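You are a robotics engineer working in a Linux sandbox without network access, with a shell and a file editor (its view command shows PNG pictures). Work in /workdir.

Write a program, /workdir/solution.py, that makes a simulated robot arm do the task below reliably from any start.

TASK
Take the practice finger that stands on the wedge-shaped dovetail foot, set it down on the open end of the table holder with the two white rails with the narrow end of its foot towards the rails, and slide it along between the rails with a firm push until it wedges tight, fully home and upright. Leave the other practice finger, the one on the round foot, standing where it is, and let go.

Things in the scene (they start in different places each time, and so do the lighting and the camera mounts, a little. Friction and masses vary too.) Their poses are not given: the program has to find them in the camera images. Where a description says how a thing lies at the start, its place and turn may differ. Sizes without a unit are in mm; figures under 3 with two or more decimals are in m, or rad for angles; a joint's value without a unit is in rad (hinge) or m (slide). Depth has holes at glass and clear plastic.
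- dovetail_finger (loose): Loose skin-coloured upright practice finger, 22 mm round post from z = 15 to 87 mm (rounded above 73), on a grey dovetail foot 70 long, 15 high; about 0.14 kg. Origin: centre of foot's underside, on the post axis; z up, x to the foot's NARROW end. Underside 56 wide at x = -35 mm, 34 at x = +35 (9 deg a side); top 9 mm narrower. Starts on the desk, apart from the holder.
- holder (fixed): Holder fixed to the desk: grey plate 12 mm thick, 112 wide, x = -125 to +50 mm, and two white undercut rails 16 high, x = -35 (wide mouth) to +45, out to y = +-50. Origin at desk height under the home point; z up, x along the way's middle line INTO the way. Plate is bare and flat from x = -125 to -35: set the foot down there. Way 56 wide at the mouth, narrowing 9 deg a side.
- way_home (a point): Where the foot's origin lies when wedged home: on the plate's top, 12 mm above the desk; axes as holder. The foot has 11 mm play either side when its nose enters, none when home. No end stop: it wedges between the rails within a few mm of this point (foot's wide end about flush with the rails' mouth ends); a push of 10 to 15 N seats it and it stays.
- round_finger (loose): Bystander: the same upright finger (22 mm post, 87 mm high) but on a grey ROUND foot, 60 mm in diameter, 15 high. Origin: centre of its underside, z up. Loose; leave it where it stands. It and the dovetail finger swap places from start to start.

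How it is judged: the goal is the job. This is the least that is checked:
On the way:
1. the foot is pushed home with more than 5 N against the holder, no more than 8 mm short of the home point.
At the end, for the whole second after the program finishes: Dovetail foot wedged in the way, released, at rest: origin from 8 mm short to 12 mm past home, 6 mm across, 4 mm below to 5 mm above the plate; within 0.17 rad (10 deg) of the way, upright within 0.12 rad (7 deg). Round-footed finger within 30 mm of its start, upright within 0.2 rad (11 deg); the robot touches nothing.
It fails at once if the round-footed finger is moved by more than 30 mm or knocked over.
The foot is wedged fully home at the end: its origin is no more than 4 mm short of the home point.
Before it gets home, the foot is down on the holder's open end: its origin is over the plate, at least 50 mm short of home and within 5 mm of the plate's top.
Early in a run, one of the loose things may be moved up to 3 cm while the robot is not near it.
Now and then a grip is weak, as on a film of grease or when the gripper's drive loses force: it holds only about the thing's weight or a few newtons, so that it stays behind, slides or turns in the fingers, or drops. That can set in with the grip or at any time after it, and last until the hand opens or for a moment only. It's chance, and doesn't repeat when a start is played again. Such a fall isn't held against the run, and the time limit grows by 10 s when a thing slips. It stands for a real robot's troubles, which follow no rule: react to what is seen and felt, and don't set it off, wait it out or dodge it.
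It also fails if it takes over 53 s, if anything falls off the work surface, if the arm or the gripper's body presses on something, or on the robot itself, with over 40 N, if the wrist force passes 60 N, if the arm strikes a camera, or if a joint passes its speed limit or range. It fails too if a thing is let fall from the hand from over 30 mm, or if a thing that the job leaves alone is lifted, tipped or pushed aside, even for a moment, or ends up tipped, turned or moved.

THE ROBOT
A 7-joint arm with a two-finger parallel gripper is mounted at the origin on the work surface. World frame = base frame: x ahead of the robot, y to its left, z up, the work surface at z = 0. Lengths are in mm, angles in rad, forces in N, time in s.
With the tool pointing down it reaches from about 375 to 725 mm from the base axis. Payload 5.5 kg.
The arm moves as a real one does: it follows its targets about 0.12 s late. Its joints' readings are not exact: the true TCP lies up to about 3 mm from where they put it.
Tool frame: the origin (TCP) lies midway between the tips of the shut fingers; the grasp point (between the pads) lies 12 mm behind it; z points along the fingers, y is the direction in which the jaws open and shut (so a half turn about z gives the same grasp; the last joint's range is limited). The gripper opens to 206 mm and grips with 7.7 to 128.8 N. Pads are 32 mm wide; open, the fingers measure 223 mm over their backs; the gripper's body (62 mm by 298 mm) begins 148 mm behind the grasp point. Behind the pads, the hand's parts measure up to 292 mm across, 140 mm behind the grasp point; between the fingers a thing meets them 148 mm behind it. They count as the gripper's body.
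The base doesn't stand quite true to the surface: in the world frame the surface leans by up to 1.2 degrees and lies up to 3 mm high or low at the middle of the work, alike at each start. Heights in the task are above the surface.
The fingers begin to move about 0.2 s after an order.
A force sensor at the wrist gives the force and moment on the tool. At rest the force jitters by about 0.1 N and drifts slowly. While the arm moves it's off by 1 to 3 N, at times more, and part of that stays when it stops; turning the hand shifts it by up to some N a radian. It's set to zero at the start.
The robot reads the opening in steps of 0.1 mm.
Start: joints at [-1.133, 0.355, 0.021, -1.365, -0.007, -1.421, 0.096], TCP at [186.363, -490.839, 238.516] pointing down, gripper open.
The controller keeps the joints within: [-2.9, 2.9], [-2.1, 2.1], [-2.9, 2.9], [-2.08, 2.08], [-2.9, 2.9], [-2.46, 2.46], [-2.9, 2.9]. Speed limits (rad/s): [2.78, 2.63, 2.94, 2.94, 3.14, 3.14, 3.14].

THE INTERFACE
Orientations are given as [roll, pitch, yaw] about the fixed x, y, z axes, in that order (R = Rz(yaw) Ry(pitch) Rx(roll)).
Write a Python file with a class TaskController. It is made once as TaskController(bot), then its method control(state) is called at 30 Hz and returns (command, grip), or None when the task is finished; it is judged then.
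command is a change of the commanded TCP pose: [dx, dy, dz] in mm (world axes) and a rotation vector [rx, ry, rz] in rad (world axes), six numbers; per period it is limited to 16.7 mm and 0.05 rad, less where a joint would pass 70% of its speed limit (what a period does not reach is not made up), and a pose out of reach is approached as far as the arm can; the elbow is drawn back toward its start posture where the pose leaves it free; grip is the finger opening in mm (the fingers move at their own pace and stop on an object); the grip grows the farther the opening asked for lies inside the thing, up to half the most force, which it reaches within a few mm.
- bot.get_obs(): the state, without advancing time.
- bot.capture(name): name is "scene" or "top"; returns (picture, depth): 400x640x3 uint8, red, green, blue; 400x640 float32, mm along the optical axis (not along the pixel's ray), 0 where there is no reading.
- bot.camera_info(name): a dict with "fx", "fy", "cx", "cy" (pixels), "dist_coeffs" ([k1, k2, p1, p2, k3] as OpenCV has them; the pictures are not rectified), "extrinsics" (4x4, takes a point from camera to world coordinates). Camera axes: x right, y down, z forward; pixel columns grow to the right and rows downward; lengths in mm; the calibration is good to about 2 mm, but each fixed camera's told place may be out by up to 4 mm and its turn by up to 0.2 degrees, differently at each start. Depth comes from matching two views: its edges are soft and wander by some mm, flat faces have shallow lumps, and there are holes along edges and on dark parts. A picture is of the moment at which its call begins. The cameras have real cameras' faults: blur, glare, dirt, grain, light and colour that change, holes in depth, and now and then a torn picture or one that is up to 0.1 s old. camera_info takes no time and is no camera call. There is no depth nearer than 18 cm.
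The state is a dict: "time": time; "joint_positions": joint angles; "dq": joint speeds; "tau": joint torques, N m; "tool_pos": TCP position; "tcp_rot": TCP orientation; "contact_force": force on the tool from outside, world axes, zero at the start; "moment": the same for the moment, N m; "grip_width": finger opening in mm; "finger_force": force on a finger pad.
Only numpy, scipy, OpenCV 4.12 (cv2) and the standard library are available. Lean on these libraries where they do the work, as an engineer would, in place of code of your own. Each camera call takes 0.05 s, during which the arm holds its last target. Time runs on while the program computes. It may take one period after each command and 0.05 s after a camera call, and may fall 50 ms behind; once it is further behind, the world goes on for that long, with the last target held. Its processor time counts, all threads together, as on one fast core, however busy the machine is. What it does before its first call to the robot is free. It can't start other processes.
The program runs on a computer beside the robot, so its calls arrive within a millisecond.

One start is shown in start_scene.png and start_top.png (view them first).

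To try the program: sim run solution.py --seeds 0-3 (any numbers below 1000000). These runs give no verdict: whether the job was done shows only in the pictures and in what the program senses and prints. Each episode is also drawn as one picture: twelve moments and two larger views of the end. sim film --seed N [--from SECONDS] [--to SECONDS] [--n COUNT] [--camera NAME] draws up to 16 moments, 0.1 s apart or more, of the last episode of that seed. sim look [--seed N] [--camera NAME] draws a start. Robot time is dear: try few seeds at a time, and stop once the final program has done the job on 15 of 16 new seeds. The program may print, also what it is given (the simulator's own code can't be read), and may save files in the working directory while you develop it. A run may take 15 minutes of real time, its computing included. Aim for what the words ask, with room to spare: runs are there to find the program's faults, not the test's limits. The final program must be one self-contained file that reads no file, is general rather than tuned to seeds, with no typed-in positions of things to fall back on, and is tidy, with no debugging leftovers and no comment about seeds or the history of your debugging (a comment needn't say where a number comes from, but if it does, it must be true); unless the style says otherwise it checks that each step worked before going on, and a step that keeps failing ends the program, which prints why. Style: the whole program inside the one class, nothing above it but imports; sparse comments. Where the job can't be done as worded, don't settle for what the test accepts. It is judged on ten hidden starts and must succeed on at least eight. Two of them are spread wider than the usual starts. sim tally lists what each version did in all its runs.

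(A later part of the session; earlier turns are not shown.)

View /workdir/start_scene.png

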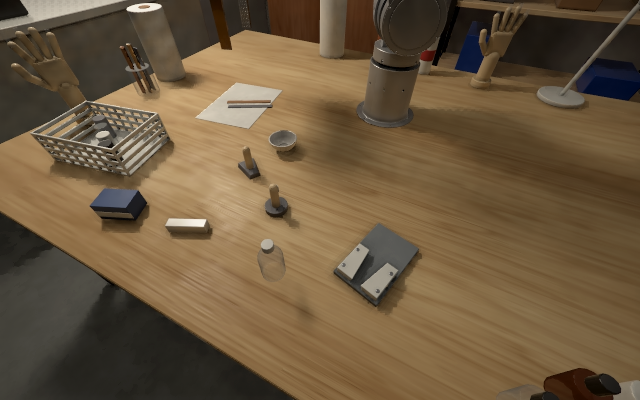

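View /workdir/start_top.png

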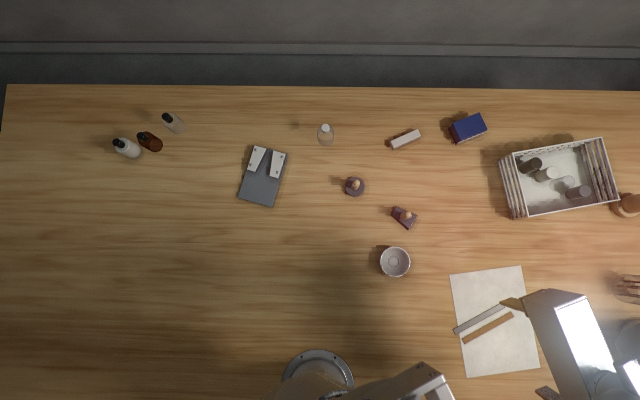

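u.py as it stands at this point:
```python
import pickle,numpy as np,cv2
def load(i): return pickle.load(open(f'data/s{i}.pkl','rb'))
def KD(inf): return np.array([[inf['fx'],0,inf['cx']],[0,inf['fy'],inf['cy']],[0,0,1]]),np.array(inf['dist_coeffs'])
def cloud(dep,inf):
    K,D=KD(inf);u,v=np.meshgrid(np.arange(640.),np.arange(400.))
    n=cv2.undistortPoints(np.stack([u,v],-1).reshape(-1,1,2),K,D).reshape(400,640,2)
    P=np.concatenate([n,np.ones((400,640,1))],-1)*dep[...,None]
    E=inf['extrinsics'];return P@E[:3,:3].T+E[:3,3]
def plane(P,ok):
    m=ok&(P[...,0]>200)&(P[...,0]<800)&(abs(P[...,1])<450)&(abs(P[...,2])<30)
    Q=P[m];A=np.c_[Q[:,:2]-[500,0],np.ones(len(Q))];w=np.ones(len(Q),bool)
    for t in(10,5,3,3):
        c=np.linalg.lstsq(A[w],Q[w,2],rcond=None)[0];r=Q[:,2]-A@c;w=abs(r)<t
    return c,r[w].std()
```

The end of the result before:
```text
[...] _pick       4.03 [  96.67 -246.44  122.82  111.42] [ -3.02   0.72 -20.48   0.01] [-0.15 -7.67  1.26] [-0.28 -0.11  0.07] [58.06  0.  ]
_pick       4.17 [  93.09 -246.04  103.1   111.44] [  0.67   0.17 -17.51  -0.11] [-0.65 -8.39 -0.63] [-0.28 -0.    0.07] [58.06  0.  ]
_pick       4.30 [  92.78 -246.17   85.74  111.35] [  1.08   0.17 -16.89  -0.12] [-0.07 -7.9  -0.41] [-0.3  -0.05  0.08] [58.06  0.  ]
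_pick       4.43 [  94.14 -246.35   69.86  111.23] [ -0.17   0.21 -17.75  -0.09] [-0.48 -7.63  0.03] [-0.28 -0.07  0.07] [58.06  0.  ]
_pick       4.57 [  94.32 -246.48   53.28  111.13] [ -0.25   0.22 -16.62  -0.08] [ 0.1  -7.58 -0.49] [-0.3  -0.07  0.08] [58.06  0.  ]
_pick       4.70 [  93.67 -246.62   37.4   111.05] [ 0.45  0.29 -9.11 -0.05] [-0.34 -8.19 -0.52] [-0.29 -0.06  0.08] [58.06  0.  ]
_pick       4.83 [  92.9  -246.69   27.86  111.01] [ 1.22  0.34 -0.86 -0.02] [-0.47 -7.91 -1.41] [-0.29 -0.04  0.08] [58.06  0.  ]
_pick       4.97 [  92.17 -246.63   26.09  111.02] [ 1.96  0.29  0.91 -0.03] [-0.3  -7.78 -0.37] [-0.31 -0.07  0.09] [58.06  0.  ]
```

View /workdir/pics/part_2_0.png

```bash
cd /workdir; cat > r.py <<'E'
from u import *
import importlib, solution, sys
np.set_printoptions(precision=2,suppress=True,linewidth=200)
def restore(key):
    d=pickle.load(open(f'runs/{key}.pkl','rb'))
    class B:
        def camera_info(s,n): return d['cams'][n][2]
    c=solution.TaskController(B())
    for n,cam in c.cameras.items(): cam.mount,cam.plane=d['cams'][n][:2]
    c.holder=d['holder'];return c,d
def crop(c,v,pose,R=32,Z=6,shapes=(),height=False):
    cam=v.camera
    ctr=(c._project(cam,np.array([[0,0,25.]]),pose).mean(0)+cam.centre).astype(int)
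    sl=np.s_[ctr[1]-R:ctr[1]+R,ctr[0]-R:ctr[0]+R]
    if height:
        im=cv2.applyColorMap(np.clip((np.nan_to_num(v.height[sl])+10)*255/100,0,255).astype(np.uint8),cv2.COLORMAP_TURBO);im[np.isnan(v.height[sl])]=0
    else:
        im=v.picture[sl][...,::-1].astype(float);im=np.clip(im*130/im.mean(),0,255).astype(np.uint8)
    im=cv2.resize(im,None,fx=Z,fy=Z,interpolation=0 if height else cv2.INTER_CUBIC)
    for parts,p in shapes:
      for part in parts:
        q=(c._project(cam,part,p)+cam.centre-ctr+R+.5)*Z-.5
        cv2.polylines(im,[cv2.convexHull(q.round().astype(np.int32))],True,(0,255,0),1)
    return im
def grid(rows):
    w=max(len(r) for r in rows);return np.vstack([np.hstack(r+[r[0]*0]*(w-len(r))) for r in rows])
E
python3 - <<'E'
from r import *
rows=[]
for k in('391.43','376.72','386.44','399.72'):
    c,d=restore(k);row=[];hr=[]
    for w in d['views']:
        v=c._view(w['name'],w['shot'])
        if w['who'][0]=='_check_held':
            p=c._compose(w['tcp'],w['held']);row.append(crop(c,v,p,Z=5));hr.append(crop(c,v,p,Z=5,height=True))
    v=c._view('scene',d['views'][-1]['shot']);row.append(crop(c,v,c.holder,Z=5));hr.append(crop(c,v,c.holder,Z=5,height=True))
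    rows.append(row+hr[:3])
cv2.imwrite('t.png',grid(rows))
E
```

View /workdir/t.png

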